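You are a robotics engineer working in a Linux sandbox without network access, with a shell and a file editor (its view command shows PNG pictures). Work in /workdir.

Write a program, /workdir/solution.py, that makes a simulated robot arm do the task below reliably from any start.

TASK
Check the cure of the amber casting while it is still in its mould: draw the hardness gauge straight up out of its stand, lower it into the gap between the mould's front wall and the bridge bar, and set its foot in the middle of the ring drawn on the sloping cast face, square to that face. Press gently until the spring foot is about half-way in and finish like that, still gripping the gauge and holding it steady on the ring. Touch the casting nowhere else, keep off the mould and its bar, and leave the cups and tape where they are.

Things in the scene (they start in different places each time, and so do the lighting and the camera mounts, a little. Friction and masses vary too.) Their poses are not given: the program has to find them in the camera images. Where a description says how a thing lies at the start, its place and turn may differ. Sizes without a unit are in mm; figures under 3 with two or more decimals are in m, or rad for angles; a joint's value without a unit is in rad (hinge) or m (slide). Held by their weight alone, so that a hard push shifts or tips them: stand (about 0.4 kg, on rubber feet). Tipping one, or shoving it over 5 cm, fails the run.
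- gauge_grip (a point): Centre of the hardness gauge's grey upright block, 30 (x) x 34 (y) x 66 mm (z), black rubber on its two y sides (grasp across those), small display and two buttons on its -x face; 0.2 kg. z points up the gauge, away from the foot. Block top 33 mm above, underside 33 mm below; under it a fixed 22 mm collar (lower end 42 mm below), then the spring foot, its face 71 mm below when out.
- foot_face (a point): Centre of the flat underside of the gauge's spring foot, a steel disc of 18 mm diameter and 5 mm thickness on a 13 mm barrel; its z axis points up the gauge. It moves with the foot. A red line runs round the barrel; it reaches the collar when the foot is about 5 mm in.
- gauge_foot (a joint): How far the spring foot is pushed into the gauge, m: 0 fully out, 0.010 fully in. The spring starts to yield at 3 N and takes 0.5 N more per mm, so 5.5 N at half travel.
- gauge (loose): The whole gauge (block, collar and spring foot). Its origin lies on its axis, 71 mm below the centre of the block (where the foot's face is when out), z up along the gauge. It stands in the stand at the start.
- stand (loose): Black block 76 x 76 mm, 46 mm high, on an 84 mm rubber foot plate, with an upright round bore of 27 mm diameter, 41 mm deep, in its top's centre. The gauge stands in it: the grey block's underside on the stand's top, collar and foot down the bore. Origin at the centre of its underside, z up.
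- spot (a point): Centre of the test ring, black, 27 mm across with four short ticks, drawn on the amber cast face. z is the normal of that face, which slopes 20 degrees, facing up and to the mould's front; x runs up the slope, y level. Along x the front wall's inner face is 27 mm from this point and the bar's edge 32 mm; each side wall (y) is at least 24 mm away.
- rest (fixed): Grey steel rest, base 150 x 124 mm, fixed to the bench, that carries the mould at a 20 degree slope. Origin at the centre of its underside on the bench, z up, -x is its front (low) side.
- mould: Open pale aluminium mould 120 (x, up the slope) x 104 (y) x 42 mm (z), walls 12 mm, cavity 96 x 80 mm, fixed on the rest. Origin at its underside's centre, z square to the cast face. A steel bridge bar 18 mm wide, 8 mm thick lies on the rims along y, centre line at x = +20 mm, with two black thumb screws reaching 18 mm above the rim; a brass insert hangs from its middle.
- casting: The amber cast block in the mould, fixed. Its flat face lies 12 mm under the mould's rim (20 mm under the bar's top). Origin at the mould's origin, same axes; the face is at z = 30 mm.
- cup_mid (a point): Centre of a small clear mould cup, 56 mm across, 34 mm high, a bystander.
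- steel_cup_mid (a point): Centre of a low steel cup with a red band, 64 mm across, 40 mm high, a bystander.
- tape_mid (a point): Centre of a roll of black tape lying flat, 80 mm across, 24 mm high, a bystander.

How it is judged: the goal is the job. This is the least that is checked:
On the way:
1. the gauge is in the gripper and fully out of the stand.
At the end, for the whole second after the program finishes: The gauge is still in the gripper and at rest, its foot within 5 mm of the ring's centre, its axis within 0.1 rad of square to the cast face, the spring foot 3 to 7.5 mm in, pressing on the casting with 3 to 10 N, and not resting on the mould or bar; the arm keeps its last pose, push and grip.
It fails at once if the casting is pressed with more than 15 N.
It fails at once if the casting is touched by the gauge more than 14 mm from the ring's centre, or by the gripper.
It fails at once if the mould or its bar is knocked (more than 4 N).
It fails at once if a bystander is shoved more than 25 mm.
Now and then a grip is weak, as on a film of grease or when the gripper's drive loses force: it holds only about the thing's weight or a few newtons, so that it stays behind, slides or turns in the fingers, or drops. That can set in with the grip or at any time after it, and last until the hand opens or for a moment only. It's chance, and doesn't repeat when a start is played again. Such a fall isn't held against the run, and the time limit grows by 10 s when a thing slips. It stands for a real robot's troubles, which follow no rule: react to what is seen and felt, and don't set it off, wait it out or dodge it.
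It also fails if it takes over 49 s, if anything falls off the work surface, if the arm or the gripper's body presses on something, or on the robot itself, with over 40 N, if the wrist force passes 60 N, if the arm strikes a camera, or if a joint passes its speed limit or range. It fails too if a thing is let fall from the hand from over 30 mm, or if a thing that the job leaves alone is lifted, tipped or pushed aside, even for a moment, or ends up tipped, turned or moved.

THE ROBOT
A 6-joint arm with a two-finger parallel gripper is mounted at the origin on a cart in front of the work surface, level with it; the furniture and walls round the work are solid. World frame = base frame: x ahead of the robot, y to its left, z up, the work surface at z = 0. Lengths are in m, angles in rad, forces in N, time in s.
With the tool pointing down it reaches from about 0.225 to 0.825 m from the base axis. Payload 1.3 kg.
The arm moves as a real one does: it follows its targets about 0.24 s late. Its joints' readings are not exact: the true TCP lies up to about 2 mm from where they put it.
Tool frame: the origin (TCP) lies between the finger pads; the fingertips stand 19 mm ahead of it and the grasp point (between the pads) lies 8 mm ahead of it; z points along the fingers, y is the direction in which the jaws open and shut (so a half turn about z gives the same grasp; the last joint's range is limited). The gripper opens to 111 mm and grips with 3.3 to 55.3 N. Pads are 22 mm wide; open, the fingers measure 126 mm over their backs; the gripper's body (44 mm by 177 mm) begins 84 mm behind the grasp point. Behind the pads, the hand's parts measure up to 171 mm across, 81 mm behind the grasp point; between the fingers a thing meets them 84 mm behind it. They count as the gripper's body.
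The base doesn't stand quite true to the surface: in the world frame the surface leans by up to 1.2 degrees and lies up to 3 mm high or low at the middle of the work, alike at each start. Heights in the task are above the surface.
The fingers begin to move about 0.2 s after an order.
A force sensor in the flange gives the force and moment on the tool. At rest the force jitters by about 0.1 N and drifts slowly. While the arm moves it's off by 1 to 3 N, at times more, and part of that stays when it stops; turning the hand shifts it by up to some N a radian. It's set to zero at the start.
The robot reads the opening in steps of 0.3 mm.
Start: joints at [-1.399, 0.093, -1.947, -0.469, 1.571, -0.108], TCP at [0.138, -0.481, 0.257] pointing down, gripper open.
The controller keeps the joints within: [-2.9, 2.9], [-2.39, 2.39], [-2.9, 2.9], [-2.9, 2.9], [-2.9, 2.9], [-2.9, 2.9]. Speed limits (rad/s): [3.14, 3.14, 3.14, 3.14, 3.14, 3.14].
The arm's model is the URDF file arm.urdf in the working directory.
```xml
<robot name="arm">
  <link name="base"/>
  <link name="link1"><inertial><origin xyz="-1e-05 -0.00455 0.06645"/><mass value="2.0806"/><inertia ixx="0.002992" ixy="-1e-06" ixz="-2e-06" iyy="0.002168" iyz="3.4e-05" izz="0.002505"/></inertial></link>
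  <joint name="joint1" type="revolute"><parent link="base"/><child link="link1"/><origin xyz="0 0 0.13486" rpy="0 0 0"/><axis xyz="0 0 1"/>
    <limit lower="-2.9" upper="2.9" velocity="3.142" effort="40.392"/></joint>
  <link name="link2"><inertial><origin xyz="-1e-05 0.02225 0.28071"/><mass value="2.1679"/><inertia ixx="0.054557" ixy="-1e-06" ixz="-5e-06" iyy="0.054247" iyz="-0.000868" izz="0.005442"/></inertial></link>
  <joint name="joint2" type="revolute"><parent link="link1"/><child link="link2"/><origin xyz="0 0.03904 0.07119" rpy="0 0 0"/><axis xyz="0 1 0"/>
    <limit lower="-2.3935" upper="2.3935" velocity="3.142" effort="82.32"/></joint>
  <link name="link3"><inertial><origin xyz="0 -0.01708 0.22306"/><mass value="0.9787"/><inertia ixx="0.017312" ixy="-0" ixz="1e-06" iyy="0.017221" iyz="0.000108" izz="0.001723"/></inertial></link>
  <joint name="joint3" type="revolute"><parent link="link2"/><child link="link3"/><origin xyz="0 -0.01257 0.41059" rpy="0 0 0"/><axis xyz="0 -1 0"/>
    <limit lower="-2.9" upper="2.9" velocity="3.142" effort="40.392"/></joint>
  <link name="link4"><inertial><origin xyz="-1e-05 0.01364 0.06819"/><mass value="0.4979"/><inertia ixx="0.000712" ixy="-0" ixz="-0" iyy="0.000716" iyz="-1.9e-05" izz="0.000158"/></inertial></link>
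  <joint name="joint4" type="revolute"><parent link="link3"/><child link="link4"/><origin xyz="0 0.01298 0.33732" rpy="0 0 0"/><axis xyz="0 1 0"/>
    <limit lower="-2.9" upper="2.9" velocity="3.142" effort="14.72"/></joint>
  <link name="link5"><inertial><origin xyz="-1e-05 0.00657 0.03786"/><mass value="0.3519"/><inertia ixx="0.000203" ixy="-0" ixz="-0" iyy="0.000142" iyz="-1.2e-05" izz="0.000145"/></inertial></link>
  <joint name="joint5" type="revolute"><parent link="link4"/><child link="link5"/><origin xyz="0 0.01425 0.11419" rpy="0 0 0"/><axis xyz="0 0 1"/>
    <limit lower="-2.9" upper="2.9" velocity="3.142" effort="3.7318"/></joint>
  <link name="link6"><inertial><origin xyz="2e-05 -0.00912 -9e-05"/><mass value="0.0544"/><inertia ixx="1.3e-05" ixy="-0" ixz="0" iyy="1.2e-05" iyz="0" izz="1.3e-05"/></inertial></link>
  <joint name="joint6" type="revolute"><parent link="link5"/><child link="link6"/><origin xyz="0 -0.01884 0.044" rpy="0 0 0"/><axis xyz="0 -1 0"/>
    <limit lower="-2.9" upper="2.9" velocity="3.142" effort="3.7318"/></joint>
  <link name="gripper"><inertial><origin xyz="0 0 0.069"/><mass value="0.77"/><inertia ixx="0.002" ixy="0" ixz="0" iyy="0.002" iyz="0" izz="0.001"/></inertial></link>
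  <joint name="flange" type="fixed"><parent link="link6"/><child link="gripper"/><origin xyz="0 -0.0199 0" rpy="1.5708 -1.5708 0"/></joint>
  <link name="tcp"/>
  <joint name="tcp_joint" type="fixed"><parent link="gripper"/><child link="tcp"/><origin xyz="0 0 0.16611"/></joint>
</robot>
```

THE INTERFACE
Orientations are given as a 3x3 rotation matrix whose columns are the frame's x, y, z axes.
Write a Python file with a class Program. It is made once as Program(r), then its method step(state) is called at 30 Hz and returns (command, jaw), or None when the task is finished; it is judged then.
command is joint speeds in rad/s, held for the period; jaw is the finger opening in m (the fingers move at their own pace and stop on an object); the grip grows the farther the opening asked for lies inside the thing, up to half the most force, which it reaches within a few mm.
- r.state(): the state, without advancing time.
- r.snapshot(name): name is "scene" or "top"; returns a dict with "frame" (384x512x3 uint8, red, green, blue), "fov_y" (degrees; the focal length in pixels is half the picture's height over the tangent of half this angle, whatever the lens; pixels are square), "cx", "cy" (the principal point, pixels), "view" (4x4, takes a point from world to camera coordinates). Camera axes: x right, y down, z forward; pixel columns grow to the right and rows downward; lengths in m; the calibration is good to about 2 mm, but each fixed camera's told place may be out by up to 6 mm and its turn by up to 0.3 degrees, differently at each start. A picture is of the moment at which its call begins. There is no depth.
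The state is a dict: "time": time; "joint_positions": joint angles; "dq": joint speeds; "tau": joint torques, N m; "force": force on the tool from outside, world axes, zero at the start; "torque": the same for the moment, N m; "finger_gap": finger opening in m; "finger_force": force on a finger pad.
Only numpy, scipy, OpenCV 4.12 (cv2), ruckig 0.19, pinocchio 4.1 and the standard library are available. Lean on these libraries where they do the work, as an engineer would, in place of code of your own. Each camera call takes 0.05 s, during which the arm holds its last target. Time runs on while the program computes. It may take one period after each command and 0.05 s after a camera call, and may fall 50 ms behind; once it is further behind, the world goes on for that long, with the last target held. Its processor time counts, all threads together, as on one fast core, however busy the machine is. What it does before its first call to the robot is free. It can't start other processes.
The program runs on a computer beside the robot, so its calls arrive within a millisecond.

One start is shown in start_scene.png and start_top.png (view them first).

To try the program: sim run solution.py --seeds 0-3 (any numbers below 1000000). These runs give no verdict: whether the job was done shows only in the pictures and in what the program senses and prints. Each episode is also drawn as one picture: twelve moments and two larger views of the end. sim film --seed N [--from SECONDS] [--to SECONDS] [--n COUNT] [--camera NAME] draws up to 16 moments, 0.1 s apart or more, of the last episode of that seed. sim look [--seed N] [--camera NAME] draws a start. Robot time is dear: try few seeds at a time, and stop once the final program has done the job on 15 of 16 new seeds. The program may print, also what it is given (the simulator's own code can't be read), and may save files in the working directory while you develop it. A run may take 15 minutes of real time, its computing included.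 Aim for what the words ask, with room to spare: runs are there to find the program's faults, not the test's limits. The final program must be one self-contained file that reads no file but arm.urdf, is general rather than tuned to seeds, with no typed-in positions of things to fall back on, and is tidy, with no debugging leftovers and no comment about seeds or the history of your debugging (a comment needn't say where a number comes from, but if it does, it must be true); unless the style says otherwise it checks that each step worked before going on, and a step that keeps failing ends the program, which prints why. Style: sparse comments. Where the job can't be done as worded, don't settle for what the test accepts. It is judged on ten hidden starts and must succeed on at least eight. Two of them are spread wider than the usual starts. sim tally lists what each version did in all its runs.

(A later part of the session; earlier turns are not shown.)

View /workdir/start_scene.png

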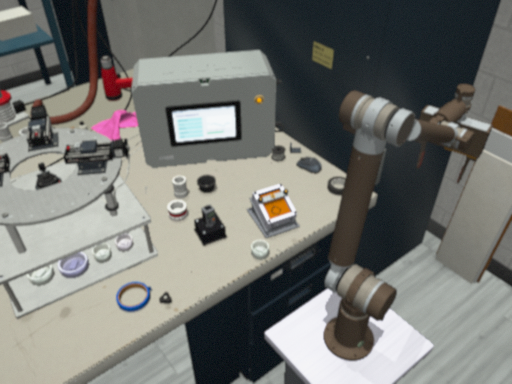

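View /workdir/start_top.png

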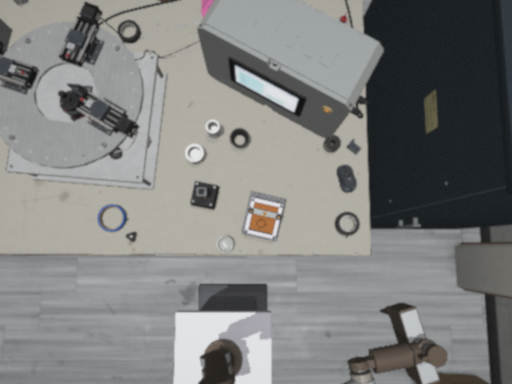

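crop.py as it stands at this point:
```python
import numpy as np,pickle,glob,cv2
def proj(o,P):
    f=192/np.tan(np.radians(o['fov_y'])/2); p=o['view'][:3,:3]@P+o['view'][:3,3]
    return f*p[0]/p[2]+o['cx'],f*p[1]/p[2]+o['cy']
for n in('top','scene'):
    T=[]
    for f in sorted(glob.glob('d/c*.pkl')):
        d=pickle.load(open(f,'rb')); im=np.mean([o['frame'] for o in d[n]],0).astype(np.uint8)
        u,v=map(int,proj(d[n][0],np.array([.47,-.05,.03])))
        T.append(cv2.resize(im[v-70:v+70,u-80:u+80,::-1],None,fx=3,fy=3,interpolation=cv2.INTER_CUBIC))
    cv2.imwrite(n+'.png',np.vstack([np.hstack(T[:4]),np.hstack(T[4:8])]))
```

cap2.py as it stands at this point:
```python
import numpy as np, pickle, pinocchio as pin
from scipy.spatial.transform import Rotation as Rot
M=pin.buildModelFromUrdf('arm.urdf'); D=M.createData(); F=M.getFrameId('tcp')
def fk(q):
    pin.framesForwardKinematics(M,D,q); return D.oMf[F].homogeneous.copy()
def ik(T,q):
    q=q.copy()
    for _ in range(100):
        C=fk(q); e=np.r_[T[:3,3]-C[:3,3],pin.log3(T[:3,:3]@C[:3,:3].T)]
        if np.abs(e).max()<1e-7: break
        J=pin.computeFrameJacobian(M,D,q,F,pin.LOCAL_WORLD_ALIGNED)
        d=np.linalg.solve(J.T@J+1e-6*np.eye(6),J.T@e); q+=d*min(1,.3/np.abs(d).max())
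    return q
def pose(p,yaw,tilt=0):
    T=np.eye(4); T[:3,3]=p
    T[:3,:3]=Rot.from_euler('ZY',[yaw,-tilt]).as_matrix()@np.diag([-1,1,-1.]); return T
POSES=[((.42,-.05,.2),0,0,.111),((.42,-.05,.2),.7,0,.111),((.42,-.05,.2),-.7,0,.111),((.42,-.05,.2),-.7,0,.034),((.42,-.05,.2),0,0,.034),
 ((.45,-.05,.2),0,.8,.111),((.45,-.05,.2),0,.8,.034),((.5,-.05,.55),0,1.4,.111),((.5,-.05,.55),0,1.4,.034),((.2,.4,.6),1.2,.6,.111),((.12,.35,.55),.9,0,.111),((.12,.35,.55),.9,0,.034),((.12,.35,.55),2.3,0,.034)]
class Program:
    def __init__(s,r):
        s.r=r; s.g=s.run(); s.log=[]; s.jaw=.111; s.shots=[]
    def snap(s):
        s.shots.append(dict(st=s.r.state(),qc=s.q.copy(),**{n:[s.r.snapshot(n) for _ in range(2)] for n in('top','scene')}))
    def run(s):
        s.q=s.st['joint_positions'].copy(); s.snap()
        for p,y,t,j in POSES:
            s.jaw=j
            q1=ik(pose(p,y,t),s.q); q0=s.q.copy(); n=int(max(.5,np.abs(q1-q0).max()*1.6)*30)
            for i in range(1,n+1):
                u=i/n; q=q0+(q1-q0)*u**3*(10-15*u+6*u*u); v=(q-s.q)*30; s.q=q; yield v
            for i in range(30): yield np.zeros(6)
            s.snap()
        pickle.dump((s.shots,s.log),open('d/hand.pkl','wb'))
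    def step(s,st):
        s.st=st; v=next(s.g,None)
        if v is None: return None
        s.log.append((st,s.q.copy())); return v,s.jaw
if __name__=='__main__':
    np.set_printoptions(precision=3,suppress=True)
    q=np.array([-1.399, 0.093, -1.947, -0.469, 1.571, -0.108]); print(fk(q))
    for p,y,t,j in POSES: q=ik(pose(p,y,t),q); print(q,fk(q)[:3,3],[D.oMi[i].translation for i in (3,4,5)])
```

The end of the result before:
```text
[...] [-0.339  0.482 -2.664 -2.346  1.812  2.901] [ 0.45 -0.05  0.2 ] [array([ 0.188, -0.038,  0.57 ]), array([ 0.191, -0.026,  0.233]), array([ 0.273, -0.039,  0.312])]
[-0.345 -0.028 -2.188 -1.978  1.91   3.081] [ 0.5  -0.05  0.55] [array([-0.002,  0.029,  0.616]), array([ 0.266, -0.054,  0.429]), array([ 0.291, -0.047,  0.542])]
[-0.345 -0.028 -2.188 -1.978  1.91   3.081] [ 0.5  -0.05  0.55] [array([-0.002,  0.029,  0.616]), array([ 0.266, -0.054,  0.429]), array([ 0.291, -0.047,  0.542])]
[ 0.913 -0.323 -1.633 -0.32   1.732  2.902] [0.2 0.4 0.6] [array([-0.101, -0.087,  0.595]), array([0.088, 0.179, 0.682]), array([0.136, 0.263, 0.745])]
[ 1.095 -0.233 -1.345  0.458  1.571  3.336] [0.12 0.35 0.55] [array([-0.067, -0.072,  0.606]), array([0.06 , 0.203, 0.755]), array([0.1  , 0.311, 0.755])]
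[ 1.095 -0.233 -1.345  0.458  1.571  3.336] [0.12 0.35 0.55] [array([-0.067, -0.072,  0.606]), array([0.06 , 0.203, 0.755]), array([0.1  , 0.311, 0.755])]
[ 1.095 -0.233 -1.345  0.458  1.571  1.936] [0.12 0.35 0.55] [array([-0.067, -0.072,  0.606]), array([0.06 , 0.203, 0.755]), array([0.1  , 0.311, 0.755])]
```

```bash
cd /workdir; sed -i 's/np.diag(\[-1,1,-1.\])/np.diag([1,-1,-1.])/; s/((.45,-.05,.2),0,.8,.111),((.45,-.05,.2),0,.8,.034)/((.5,-.05,.22),0,.6,.111),((.5,-.05,.22),0,.6,.034)/' cap2.py; python3 cap2.py | cut -c1-60; sim run cap2.py --seeds 0-0; ls pics
cat > v2.py <<'E'
import numpy as np,pickle,cv2
from cap2 import fk
from crop import proj
S,L=pickle.load(open('d/hand.pkl','rb'))
np.set_printoptions(precision=4,suppress=True,linewidth=150)
for s in S: print(s['st']['time'],s['st']['joint_positions']-s['qc'],(fk(s['st']['joint_positions'])-fk(s['qc']))[:3,3],s['st']['force'],s['st']['finger_gap'])
for n in('top','scene'):
    T=[]
    for s in S[1:13]:
        im=np.mean([o['frame'] for o in s[n]],0).astype(np.uint8); P=fk(s['st']['joint_positions'])
        u,v=proj(s[n][0],P[:3,3]-.05*P[:3,2])
        T.append(cv2.resize(cv2.getRectSubPix(im[...,::-1].copy(),(120,120),(round(u),round(v))),None,fx=4,fy=4,interpolation=cv2.INTER_CUBIC))
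    cv2.imwrite(n+'.png',np.vstack([np.hstack(T[:4]),np.hstack(T[4:8]),np.hstack(T[8:12])]))
E
python3 v2.py
```

View /workdir/top.png

View /workdir/scene.png

```text
[[ 0.276 -0.961  0.     0.138]
 [-0.961 -0.276  0.    -0.481]
 [-0.    -0.    -1.     0.257]
 [ 0.     0.     0.     1.   ]]
[-0.246 -0.003 -2.252 -0.679  1.571 -0.246] [ 0.42 -0.05  0.
[-0.246 -0.003 -2.252 -0.679  1.571 -0.946] [ 0.42 -0.05  0.
[-0.246 -0.003 -2.252 -0.679  1.571  0.454] [ 0.42 -0.05  0.
[-0.246 -0.003 -2.252 -0.679  1.571  0.454] [ 0.42 -0.05  0.
[-0.246 -0.003 -2.252 -0.679  1.571 -0.246] [ 0.42 -0.05  0.
[-0.268  0.25  -2.43  -1.692  1.721 -0.223] [ 0.5  -0.05  0.
[-0.268  0.25  -2.43  -1.692  1.721 -0.223] [ 0.5  -0.05  0.
[-0.345 -0.028 -2.188 -1.978  1.91  -0.061] [ 0.5  -0.05  0.
[-0.345 -0.028 -2.188 -1.978  1.91  -0.061] [ 0.5  -0.05  0.
[ 0.913 -0.323 -1.633 -0.32   1.732 -0.239] [0.2 0.4 0.6] [a
[ 1.095 -0.233 -1.345  0.458  1.571  0.195] [0.12 0.35 0.55]
[ 1.095 -0.233 -1.345  0.458  1.571  0.195] [0.12 0.35 0.55]
[ 1.095 -0.233 -1.345  0.458  1.571 -1.205] [0.12 0.35 0.55]
seed 0: ran (33.57 s)
  peaks (forces smoothed over 0.04 s; joint_speed as a share of its limit): {'wrist_N': 3.96, 'joint_speed': 0.37}
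seed 0 drawn, picture: /workdir/pics/film_9_0.png
1 run
film_9_0.png
0.0 [0. 0. 0. 0. 0. 0.] [0. 0. 0.] [0. 0. 0.] 0.111192
3.0333 [-0.0044 -0.0111  0.0066 -0.0096 -0.0053  0.    ] [ 0.004  -0.0041  0.0091] [-5.6354 -3.009  -1.4103] 0.110853
5.3333 [-0.0042 -0.0111  0.0066 -0.0097 -0.0054 -0.0004] [ 0.004  -0.004   0.0091] [-6.4117 -6.5823 -0.9031] 0.110853
8.7667 [-0.0042 -0.0111  0.0066 -0.0097 -0.0054  0.0009] [ 0.0041 -0.004   0.0091] [-2.9154 -0.2322 -1.0302] 0.110853
10.4667 [-0.0042 -0.0111  0.0066 -0.0097 -0.0054 -0.    ] [ 0.0041 -0.004   0.0091] [-2.8668 -0.2807 -0.7058] 0.0339
12.7667 [-0.0042 -0.0111  0.0066 -0.0097 -0.0054 -0.0004] [ 0.004  -0.004   0.0091] [-5.7211 -2.8247 -1.0523] 0.0339
15.5667 [-0.0044 -0.0111  0.0066 -0.0097 -0.0056  0.    ] [ 0.0025 -0.0042  0.0104] [-4.6634 -2.7751 -3.6167] 0.110853
17.2667 [-0.0044 -0.0111  0.0066 -0.0097 -0.0055  0.    ] [ 0.0025 -0.0041  0.0104] [-4.6466 -2.6503 -3.7453] 0.0339
18.9667 [-0.0054 -0.011   0.0063 -0.0097 -0.0054 -0.    ] [-0.0047 -0.0022  0.0105] [-1.0883 -2.6149 -5.476 ] 0.110853
20.6667 [-0.004  -0.0111  0.0066 -0.0097 -0.0054  0.    ] [-0.0046 -0.0015  0.0107] [-0.797  -2.5111 -5.36  ] 0.0339
24.5 [-0.0043 -0.0111  0.0066 -0.0096 -0.0054  0.    ] [ 0.0003 -0.0044  0.0108] [-4.3248 -7.7164 -3.7706] 0.110853
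26.9333 [-0.004  -0.0111  0.0066 -0.0097 -0.0054 -0.    ] [ 0.0017 -0.0024  0.0087] [-5.7852 -7.3227 -1.079 ] 0.110853
28.6333 [-0.004  -0.0111  0.0066 -0.0097 -0.0054  0.    ] [ 0.0017 -0.0024  0.0087] [-5.8647 -7.4702 -0.9692] 0.0339
32.0667 [-0.004  -0.0111  0.0066 -0.0097 -0.0054 -0.0002] [ 0.0017 -0.0024  0.0087] [  0.7137 -10.2201  -0.9269] 0.0339
```

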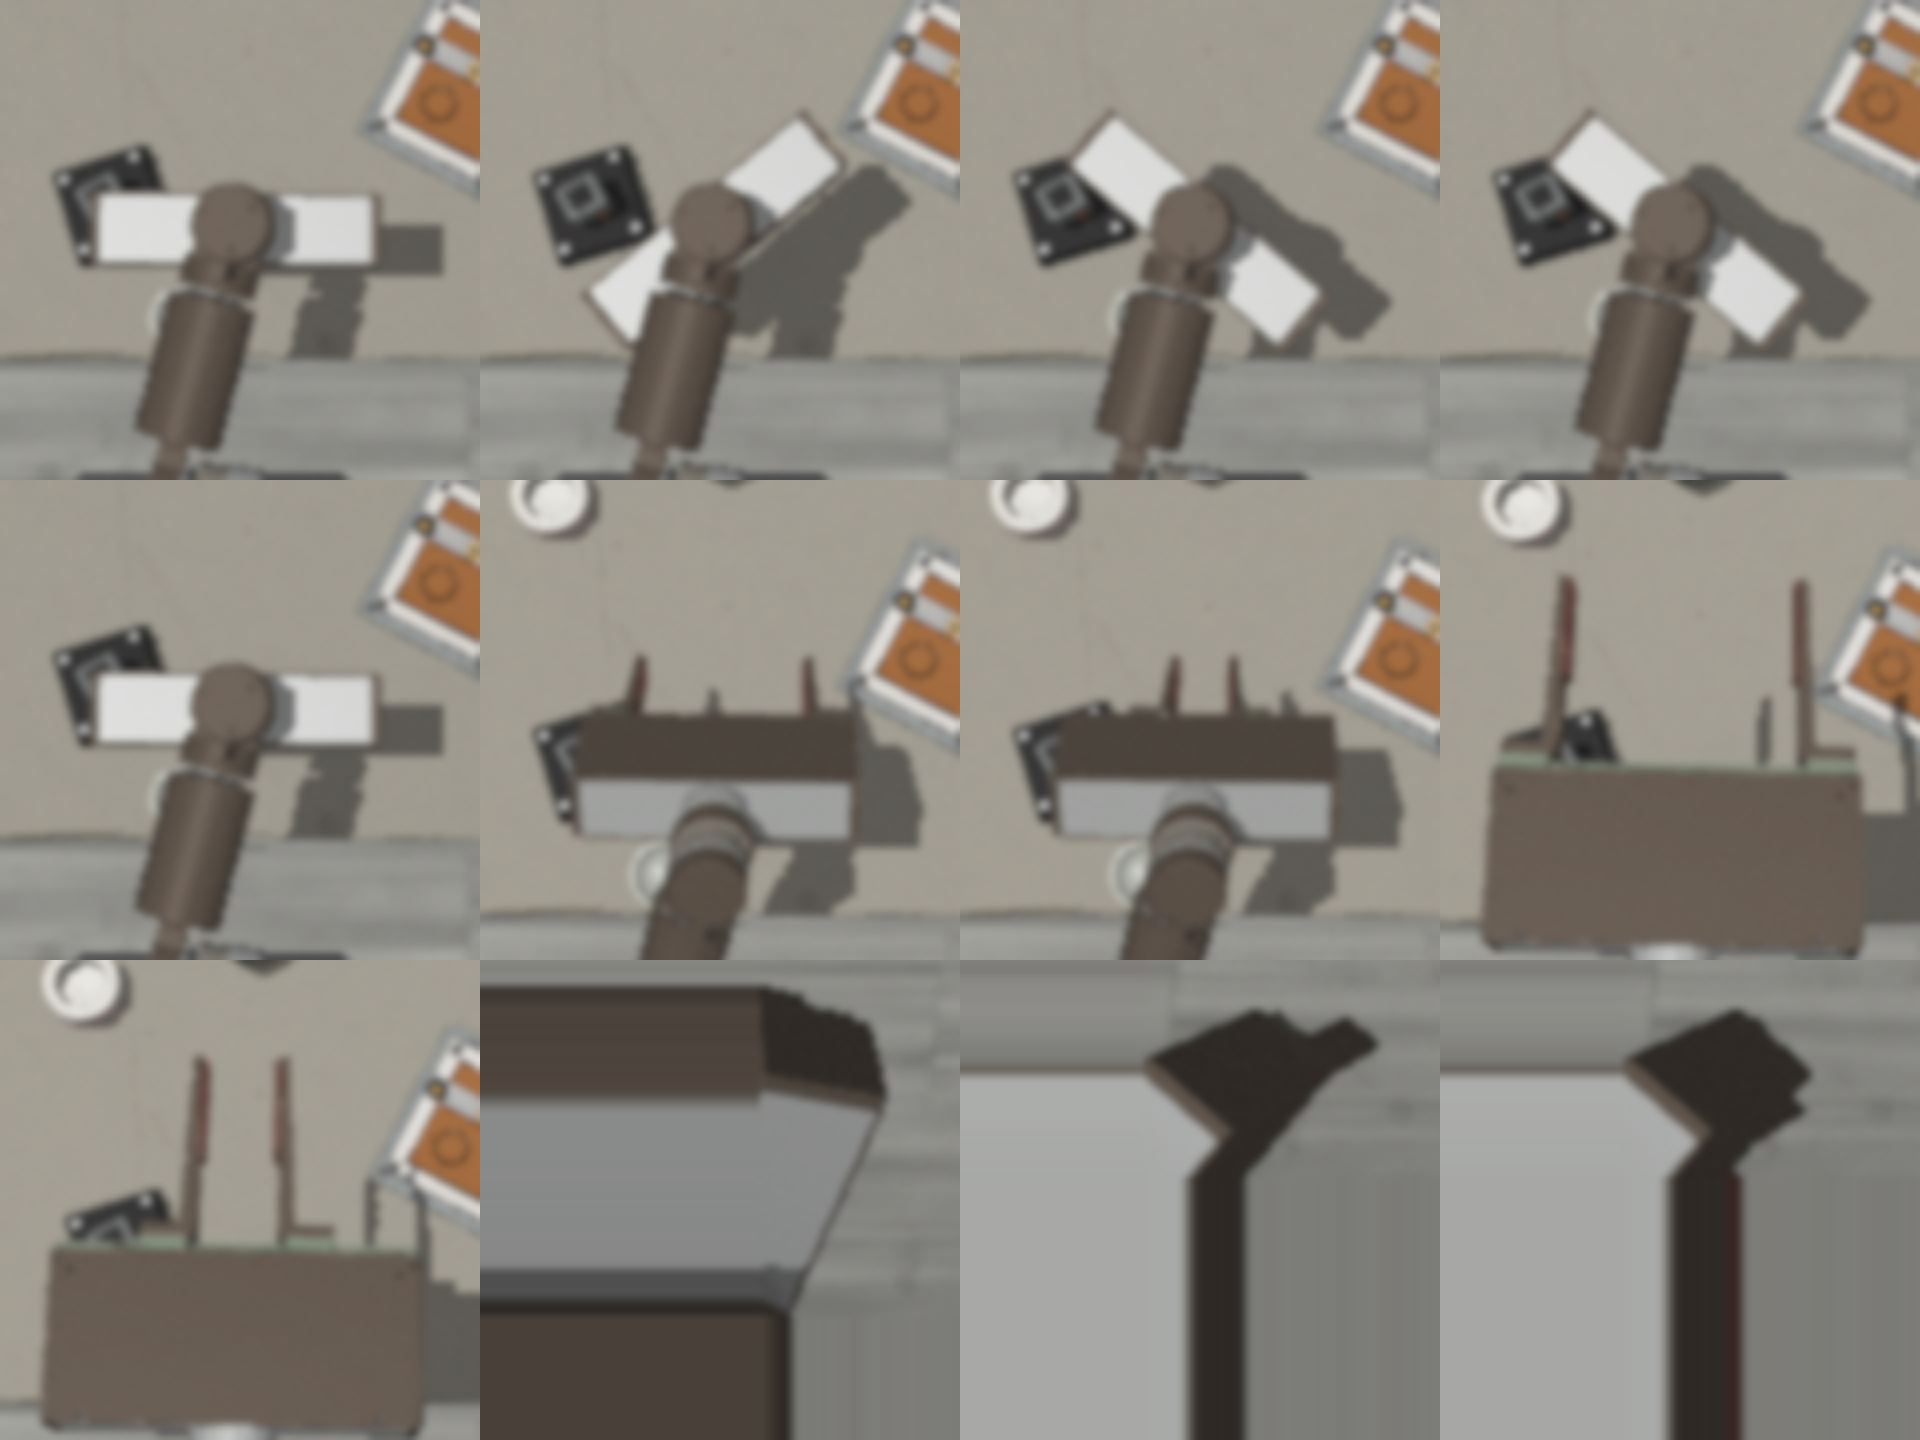

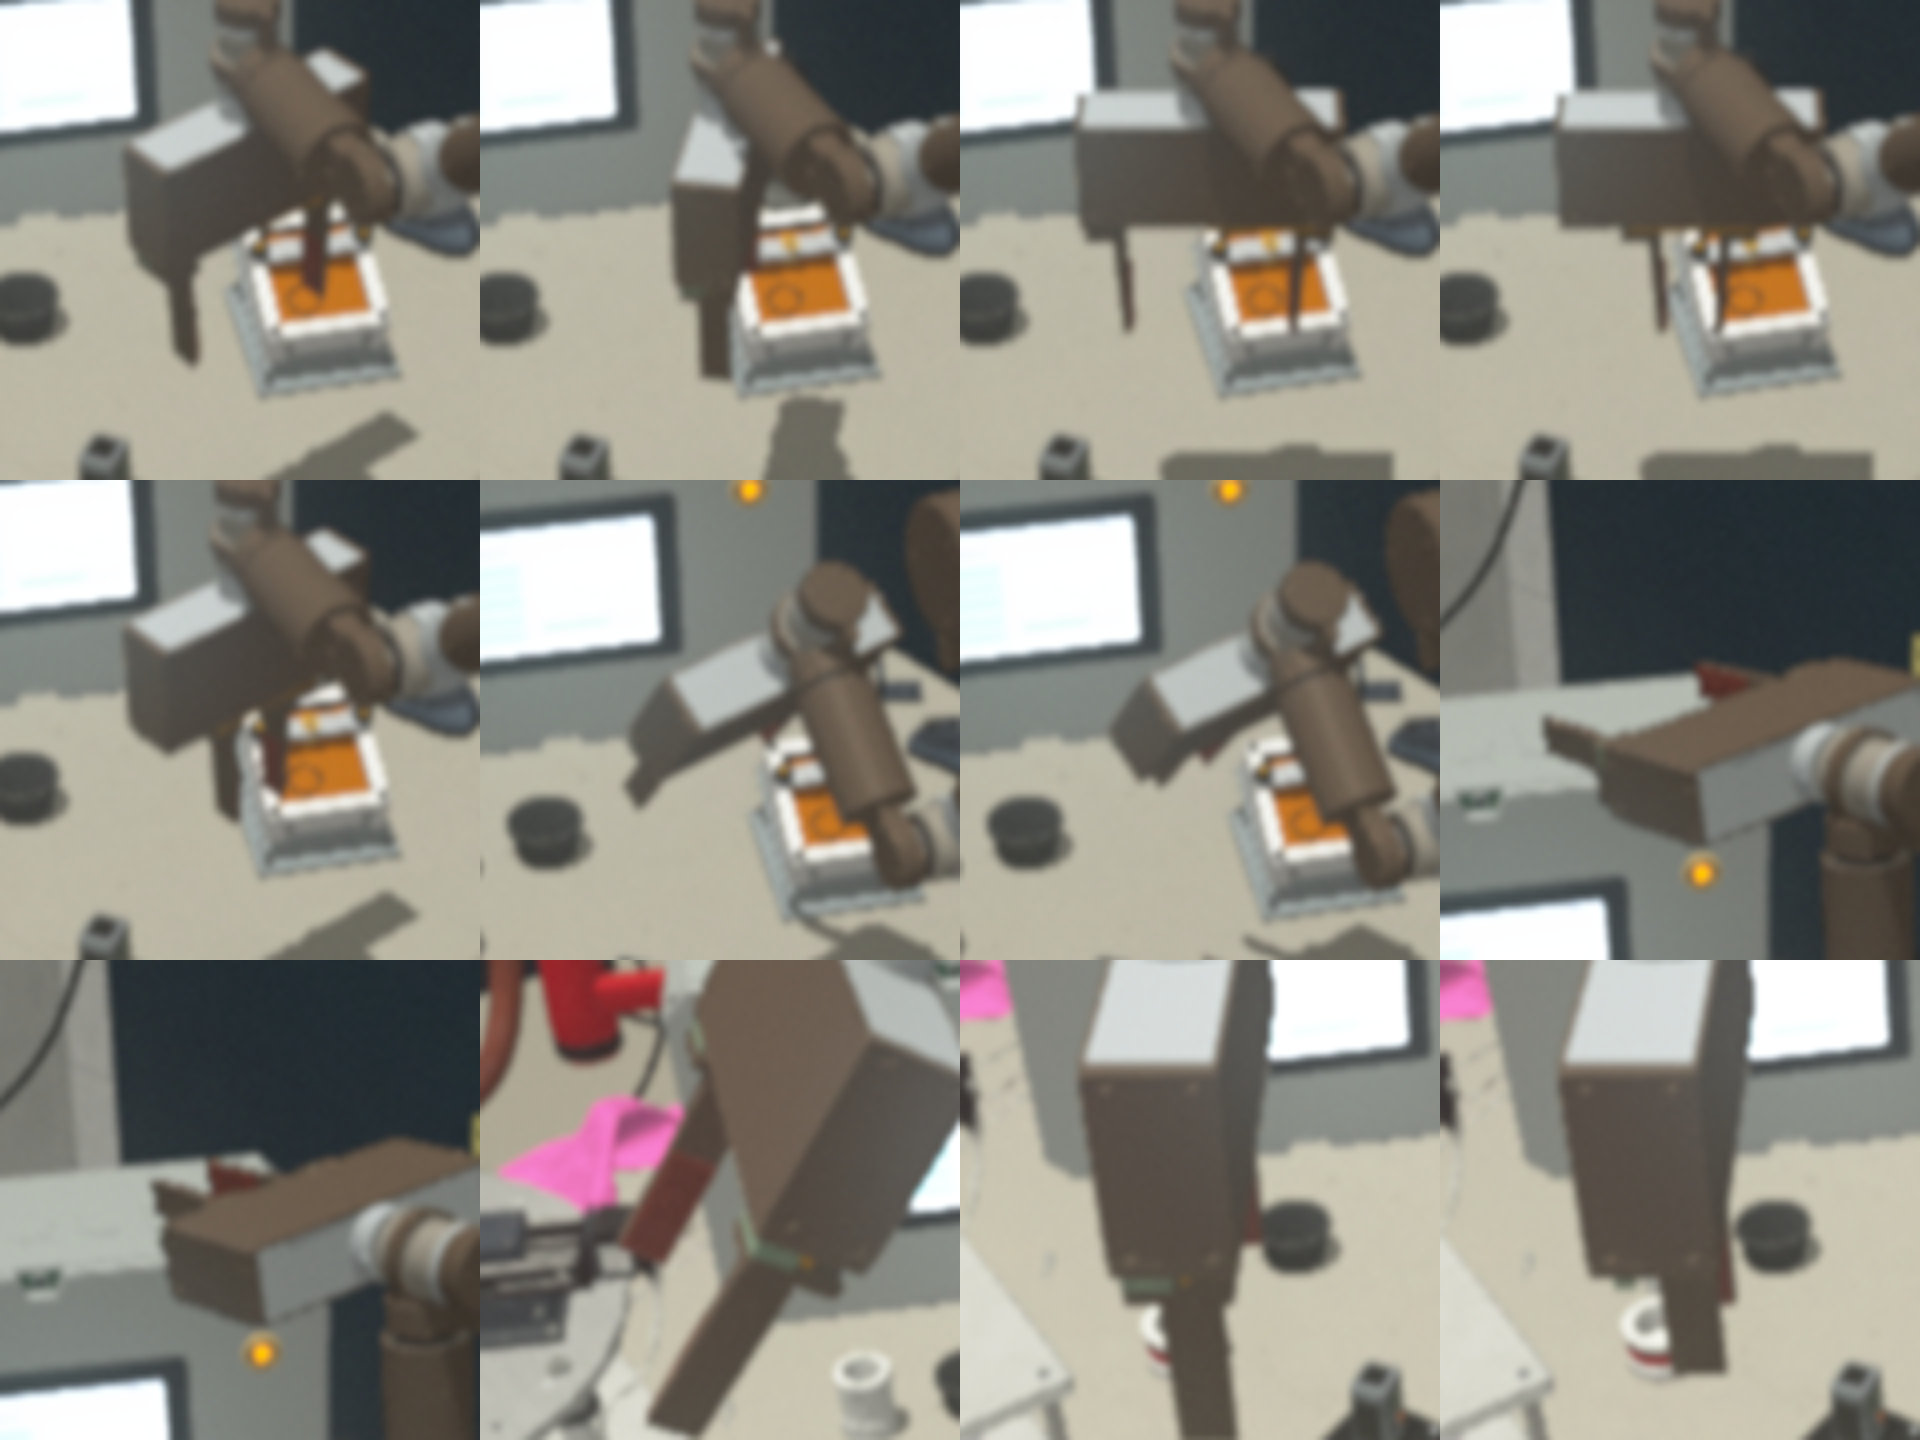

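```bash
cd /workdir; cat > v3.py <<'E'
import numpy as np,pickle,cv2
S,L=pickle.load(open('d/hand.pkl','rb'))
np.set_printoptions(precision=4,suppress=True,linewidth=170)
print(S[0]['st'])
for st,q in L[:95:3]+L[95:170:4]: print('%.2f'%st['time'],st['joint_positions'],(st['joint_positions']-q),st['force'].round(2),st['torque'].round(3))
for st,q in L[245:285:2]: print('%.2f'%st['time'],st['finger_gap'],st['finger_force'])
import pickle,glob
for n in('top','scene'):
    T=[]
    from crop import proj
    im=np.mean([o['frame'] for o in S[0][n]],0).astype(np.uint8)
    print(np.std(S[0][n][0]['frame'].astype(float)-S[0][n][1]['frame'])/1.41)
    cv2.imwrite(n+'.png',cv2.resize(im[...,::-1],None,fx=3,fy=3,interpolation=cv2.INTER_CUBIC))
E
sed -i 's/^for n in(.top.,.scene.):/for n in(("top","scene") if __name__=="__main__" else ()):/' crop.py; python3 v3.py
cat > v4.py <<'E'
import numpy as np,pickle,glob,cv2
from crop import proj
T=[]
fs=sorted(glob.glob('d/c*.pkl'))
for k,n,boxes in((1,'top',0),(1,'scene',0)): pass
def tile(k,n,x,y):
    d=pickle.load(open(fs[k],'rb')); im=np.mean([o['frame'] for o in d[n]],0)
    u,v=map(int,proj(d[n][0],np.array([.47,-.05,.03])))
    u=u-80+(x%480)//3; v=v-70+(y%420)//3
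    im=(255*(im/255)**.7).astype(np.uint8)
    return cv2.resize(im[v-30:v+30,u-30:u+30,::-1],None,fx=8,fy=8,interpolation=cv2.INTER_CUBIC)
cv2.imwrite('z.png',np.vstack([np.hstack([tile(1,'top',620,220),tile(1,'scene',640,260),tile(7,'top',1590,660),tile(7,'scene',1625,695)]),
 np.hstack([tile(1,'top',825,130),tile(1,'scene',750,115),tile(5,'top',730,585),tile(5,'scene',695,595)]),
 np.hstack([tile(6,'top',1035,680),tile(6,'scene',1085,745),tile(3,'top',1820,205),tile(3,'scene',1780,145)])]))
E
python3 v4.py
```

View /workdir/z.png

View /workdir/top.png

```text
{'time': 0.0, 'joint_positions': array([-1.3943,  0.1039, -1.9538, -0.4595,  1.5762, -0.1076]), 'dq': array([ 0.0056, -0.0391,  0.0491, -0.0628,  0.0058, -0.0001]), 'tau': array([ -0.0434, -10.5697,   8.0427,  -1.8655,  -0.0118,   0.0171]), 'force': array([0., 0., 0.]), 'torque': array([-0.    , -0.0007,  0.0004]), 'finger_force': 0.0, 'finger_gap': 0.111192}
0.00 [-1.3943  0.1039 -1.9538 -0.4595  1.5762 -0.1076] [-0.0001  0.      0.      0.      0.      0.    ] [0. 0. 0.] [-0.    -0.001  0.   ]
0.30 [-1.3943  0.1037 -1.9535 -0.4599  1.5766 -0.1076] [-0.0039  0.0001  0.0013  0.0004  0.0004  0.0005] [-0.38 -0.16  0.75] [-0.028 -0.002 -0.01 ]
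0.40 [-1.3944  0.1049 -1.955  -0.4579  1.5764 -0.1076] [-0.0195  0.0028  0.0038  0.0053  0.0003  0.0023] [-0.45  0.56 -1.65] [ 0.044  0.008 -0.003]
0.50 [-1.3932  0.1036 -1.9545 -0.4618  1.5731 -0.1076] [-0.0504  0.0044  0.0126  0.0076 -0.0029  0.0062] [-0.34  0.26 -1.13] [0.029 0.021 0.009]
0.60 [-1.3885  0.0998 -1.9541 -0.4677  1.5688 -0.1093] [-0.0972  0.0054  0.0264  0.0115 -0.0069  0.0107] [-0.79 -0.07 -0.78] [ 0.009  0.009 -0.007]
0.70 [-1.3633  0.094  -1.9562 -0.4747  1.5671 -0.111 ] [-0.1427  0.0062  0.0428  0.018  -0.0083  0.0175] [-1.51 -0.37 -0.41] [-0.005  0.016  0.008]
0.80 [-1.3206  0.0886 -1.9663 -0.4824  1.5631 -0.1159] [-0.1883  0.009   0.0556  0.0271 -0.0119  0.0233] [-1.88  0.04 -1.56] [ 0.005  0.043 -0.013]
0.90 [-1.2611  0.0828 -1.9817 -0.4935  1.5642 -0.1226] [-0.2314  0.0128  0.0669  0.0356 -0.0103  0.0289] [-2.21 -1.14 -1.26] [ 0.014  0.017 -0.003]
1.00 [-1.1849  0.0757 -2.0013 -0.5081  1.5632 -0.1318] [-0.2675  0.0161  0.0765  0.0425 -0.0108  0.0332] [-1.59 -0.12 -2.05] [-0.019  0.1    0.007]
1.10 [-1.0937  0.0672 -2.0248 -0.5254  1.5632 -0.1428] [-0.2932  0.0185  0.0834  0.0475 -0.0102  0.0363] [-2.02 -0.61 -1.4 ] [-0.017  0.084 -0.004]
1.20 [-0.9908  0.0576 -2.0514 -0.5449  1.5636 -0.1551] [-0.3063  0.0197  0.087   0.0501 -0.0093  0.038 ] [-0.84  1.12 -1.63] [-0.014  0.07   0.001]
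1.30 [-0.8808  0.0472 -2.0799 -0.5658  1.5651 -0.1682] [-0.3059  0.0195  0.087   0.0502 -0.0072  0.038 ] [-5.17 -1.   -1.48] [-0.006  0.092  0.006]
1.40 [-0.7681  0.0367 -2.1089 -0.5871  1.5757 -0.1816] [-0.2915  0.0181  0.0835  0.0477  0.0038  0.0364] [-2.78  2.28 -1.81] [0.076 0.024 0.011]
1.50 [-0.6525  0.0264 -2.1373 -0.6078  1.5724 -0.1948] [-0.2587  0.0155  0.0767  0.0428  0.0009  0.0332] [-3.17  0.63 -1.06] [-0.01   0.128  0.023]
1.60 [-0.55    0.0166 -2.1639 -0.6269  1.5724 -0.2076] [-0.2205  0.0117  0.0669  0.0359  0.0012  0.0281] [-4.5  -0.05 -0.36] [-0.031  0.162  0.03 ]
1.70 [-0.4593  0.0081 -2.1871 -0.6438  1.5741 -0.2185] [-0.1747  0.0074  0.0553  0.0276  0.0031  0.0226] [-4.47 -0.33 -1.21] [0.063 0.138 0.042]
1.80 [-0.3859  0.0011 -2.2064 -0.6578  1.5736 -0.2275] [-0.1276  0.0028  0.0428  0.0186  0.0028  0.0168] [-6.09 -0.36 -1.51] [0.026 0.173 0.053]
1.90 [-0.3298 -0.0043 -2.2211 -0.6685  1.5732 -0.2342] [-0.0823 -0.0015  0.0309  0.01    0.0024  0.0113] [-4.8  -2.   -1.04] [-0.013  0.195  0.048]
2.00 [-0.2911 -0.008  -2.2313 -0.6759  1.573  -0.2389] [-0.0453 -0.005   0.0212  0.0029  0.0022  0.0069] [-5.64 -2.22 -0.88] [-0.019  0.208  0.04 ]
2.10 [-0.2686 -0.0104 -2.2378 -0.6814  1.5703 -0.2421] [-0.0228 -0.0075  0.0147 -0.0026 -0.0005  0.0037] [-6.02 -2.34 -0.63] [-0.039  0.214  0.035]
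2.20 [-0.258  -0.012  -2.2417 -0.6847  1.5683 -0.2439] [-0.0122 -0.0091  0.0108 -0.0059 -0.0025  0.0019] [-6.41 -2.64 -0.99] [-0.036  0.215  0.058]
2.30 [-0.2536 -0.013  -2.2437 -0.6865  1.5671 -0.2448] [-0.0078 -0.0101  0.0088 -0.0077 -0.0037  0.001 ] [-6.15 -2.2  -0.89] [-0.05   0.227  0.037]
2.40 [-0.2519 -0.0135 -2.2448 -0.6874  1.5664 -0.2452] [-0.0061 -0.0106  0.0077 -0.0086 -0.0044  0.0006] [-5.92 -2.6  -1.39] [-0.057  0.212  0.047]
2.50 [-0.2513 -0.0138 -2.2453 -0.6879  1.566  -0.2455] [-0.0055 -0.0109  0.0072 -0.0091 -0.0048  0.0003] [-5.95 -2.86 -1.13] [-0.068  0.223  0.042]
2.60 [-0.2509 -0.0139 -2.2456 -0.6881  1.5658 -0.2456] [-0.0051 -0.011   0.0069 -0.0093 -0.005   0.0002] [-5.83 -2.82 -1.15] [-0.061  0.213  0.042]
2.70 [-0.2507 -0.014  -2.2458 -0.6883  1.5656 -0.2457] [-0.0049 -0.0111  0.0067 -0.0095 -0.0051  0.0001] [-5.69 -2.65 -1.35] [-0.07   0.214  0.043]
2.80 [-0.2505 -0.014  -2.2458 -0.6883  1.5656 -0.2457] [-0.0047 -0.0111  0.0067 -0.0096 -0.0052  0.0001] [-5.57 -2.85 -1.32] [-0.066  0.217  0.036]
2.90 [-0.2503 -0.014  -2.2459 -0.6884  1.5655 -0.2457] [-0.0045 -0.0111  0.0066 -0.0096 -0.0053  0.    ] [-5.54 -2.99 -1.23] [-0.072  0.196  0.035]
3.00 [-0.2502 -0.014  -2.2459 -0.6884  1.5655 -0.2458] [-0.0044 -0.0111  0.0066 -0.0096 -0.0053  0.    ] [-5.68 -3.17 -1.23] [-0.064  0.209  0.054]
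3.30 [-0.25   -0.014  -2.2459 -0.6885  1.5654 -0.2458] [-0.0043 -0.0111  0.0066 -0.0097 -0.0054  0.0046] [-5.59 -2.83 -1.31] [-0.075  0.202  0.054]
3.40 [-0.25   -0.014  -2.2459 -0.6885  1.5654 -0.2465] [-0.0042 -0.0111  0.0066 -0.0097 -0.0054  0.0307] [-5.71 -2.93 -1.15] [-0.063  0.214  0.039]
3.50 [-0.25   -0.014  -2.2459 -0.6885  1.5654 -0.2535] [-0.0042 -0.0111  0.0066 -0.0097 -0.0054  0.0826] [-5.68 -2.52 -1.27] [-0.062  0.214  0.041]
3.57 [-0.25   -0.014  -2.2459 -0.6885  1.5654 -0.2661] [-0.0042 -0.0111  0.0066 -0.0097 -0.0054  0.1266] [-5.92 -3.38 -1.12] [-0.067  0.223  0.03 ]
3.70 [-0.25   -0.014  -2.2459 -0.6885  1.5654 -0.3212] [-0.0042 -0.0111  0.0066 -0.0097 -0.0054  0.2152] [-6.02 -3.43 -0.92] [-0.069  0.225  0.031]
3.83 [-0.25   -0.014  -2.2459 -0.6885  1.5654 -0.4191] [-0.0042 -0.0111  0.0066 -0.0097 -0.0054  0.2747] [-5.68 -3.98 -0.65] [-0.093  0.226  0.044]
3.97 [-0.25   -0.014  -2.2459 -0.6885  1.5654 -0.5498] [-0.0042 -0.0111  0.0066 -0.0097 -0.0054  0.279 ] [-6.55 -4.41 -1.51] [-0.115  0.23   0.053]
4.10 [-0.25   -0.014  -2.2459 -0.6885  1.5654 -0.6917] [-0.0042 -0.0111  0.0066 -0.0097 -0.0054  0.2227] [-6.1  -5.71 -1.04] [-0.142  0.232  0.066]
4.23 [-0.25   -0.014  -2.2459 -0.6885  1.5654 -0.8144] [-0.0042 -0.0111  0.0066 -0.0097 -0.0054  0.13  ] [-6.25 -6.62 -0.7 ] [-0.162  0.234  0.059]
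4.37 [-0.25   -0.014  -2.2459 -0.6885  1.5654 -0.8943] [-0.0042 -0.0111  0.0066 -0.0097 -0.0054  0.0515] [-6.87 -6.11 -1.55] [-0.185  0.239  0.079]
4.50 [-0.25   -0.014  -2.2459 -0.6885  1.5654 -0.9294] [-0.0042 -0.0111  0.0066 -0.0097 -0.0054  0.0164] [-6.04 -6.43 -0.99] [-0.19   0.22   0.071]
4.63 [-0.25   -0.014  -2.2459 -0.6884  1.5654 -0.9414] [-0.0042 -0.0111  0.0066 -0.0096 -0.0054  0.0044] [-6.21 -6.3  -0.94] [-0.182  0.239  0.079]
4.77 [-0.25   -0.014  -2.2459 -0.6885  1.5654 -0.9452] [-0.0042 -0.0111  0.0066 -0.0097 -0.0054  0.0006] [-6.53 -6.64 -1.08] [-0.192  0.238  0.07 ]
4.90 [-0.25   -0.014  -2.2459 -0.6885  1.5654 -0.9461] [-0.0042 -0.0111  0.0066 -0.0097 -0.0054 -0.0003] [-6.29 -6.4  -1.09] [-0.196  0.231  0.067]
5.03 [-0.25   -0.014  -2.2459 -0.6885  1.5654 -0.9462] [-0.0042 -0.0111  0.0066 -0.0097 -0.0054 -0.0004] [-6.38 -6.51 -1.08] [-0.179  0.23   0.078]
5.17 [-0.25   -0.014  -2.2459 -0.6885  1.5654 -0.9462] [-0.0042 -0.0111  0.0066 -0.0097 -0.0054 -0.0004] [-6.52 -6.81 -1.03] [-0.191  0.235  0.082]
5.30 [-0.25   -0.014  -2.2459 -0.6885  1.5654 -0.9462] [-0.0042 -0.0111  0.0066 -0.0097 -0.0054 -0.0004] [-6.31 -6.36 -1.17] [-0.192  0.228  0.076]
5.63 [-0.25   -0.014  -2.2459 -0.6885  1.5654 -0.9462] [-0.0042 -0.0111  0.0066 -0.0097 -0.0054 -0.0032] [-6.45 -6.53 -0.94] [-0.186  0.23   0.073]
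5.77 [-0.25   -0.014  -2.2459 -0.6885  1.5654 -0.9454] [-0.0042 -0.0111  0.0066 -0.0097 -0.0054 -0.0194] [-6.29 -6.54 -1.18] [-0.179  0.235  0.078]
5.90 [-0.25   -0.014  -2.2459 -0.6885  1.5654 -0.9374] [-0.0042 -0.0111  0.0066 -0.0097 -0.0054 -0.052 ] [-6.28 -6.79 -0.77] [-0.182  0.226  0.081]
6.03 [-0.25   -0.014  -2.2459 -0.6885  1.5654 -0.9146] [-0.0042 -0.0111  0.0066 -0.0097 -0.0054 -0.0977] [-6.15 -6.15 -0.98] [-0.186  0.229  0.069]
6.17 [-0.25   -0.014  -2.2459 -0.6885  1.5654 -0.8702] [-0.0042 -0.0111  0.0066 -0.0097 -0.0054 -0.15  ] [-6.69 -6.21 -0.58] [-0.171  0.218  0.062]
8.77 0.110853 0.0
9.03 0.110853 0.0
9.10 0.110853 0.0
9.17 0.110853 0.0
9.23 0.105768 0.0
9.30 0.096276 0.0
9.37 0.086106 0.0
9.43 0.075597 0.0
9.50 0.064749 0.0
9.57 0.05424 0.0
9.63 0.043731 0.0
9.70 0.036612 0.0
9.77 0.034578 0.0
9.83 0.034239 0.0
9.90 0.0339 0.0
9.97 0.0339 0.0
10.03 0.0339 0.0
10.10 0.0339 0.0
10.17 0.0339 0.0
10.23 0.0339 0.0
0.9432476111090256
1.6209163382330731
```

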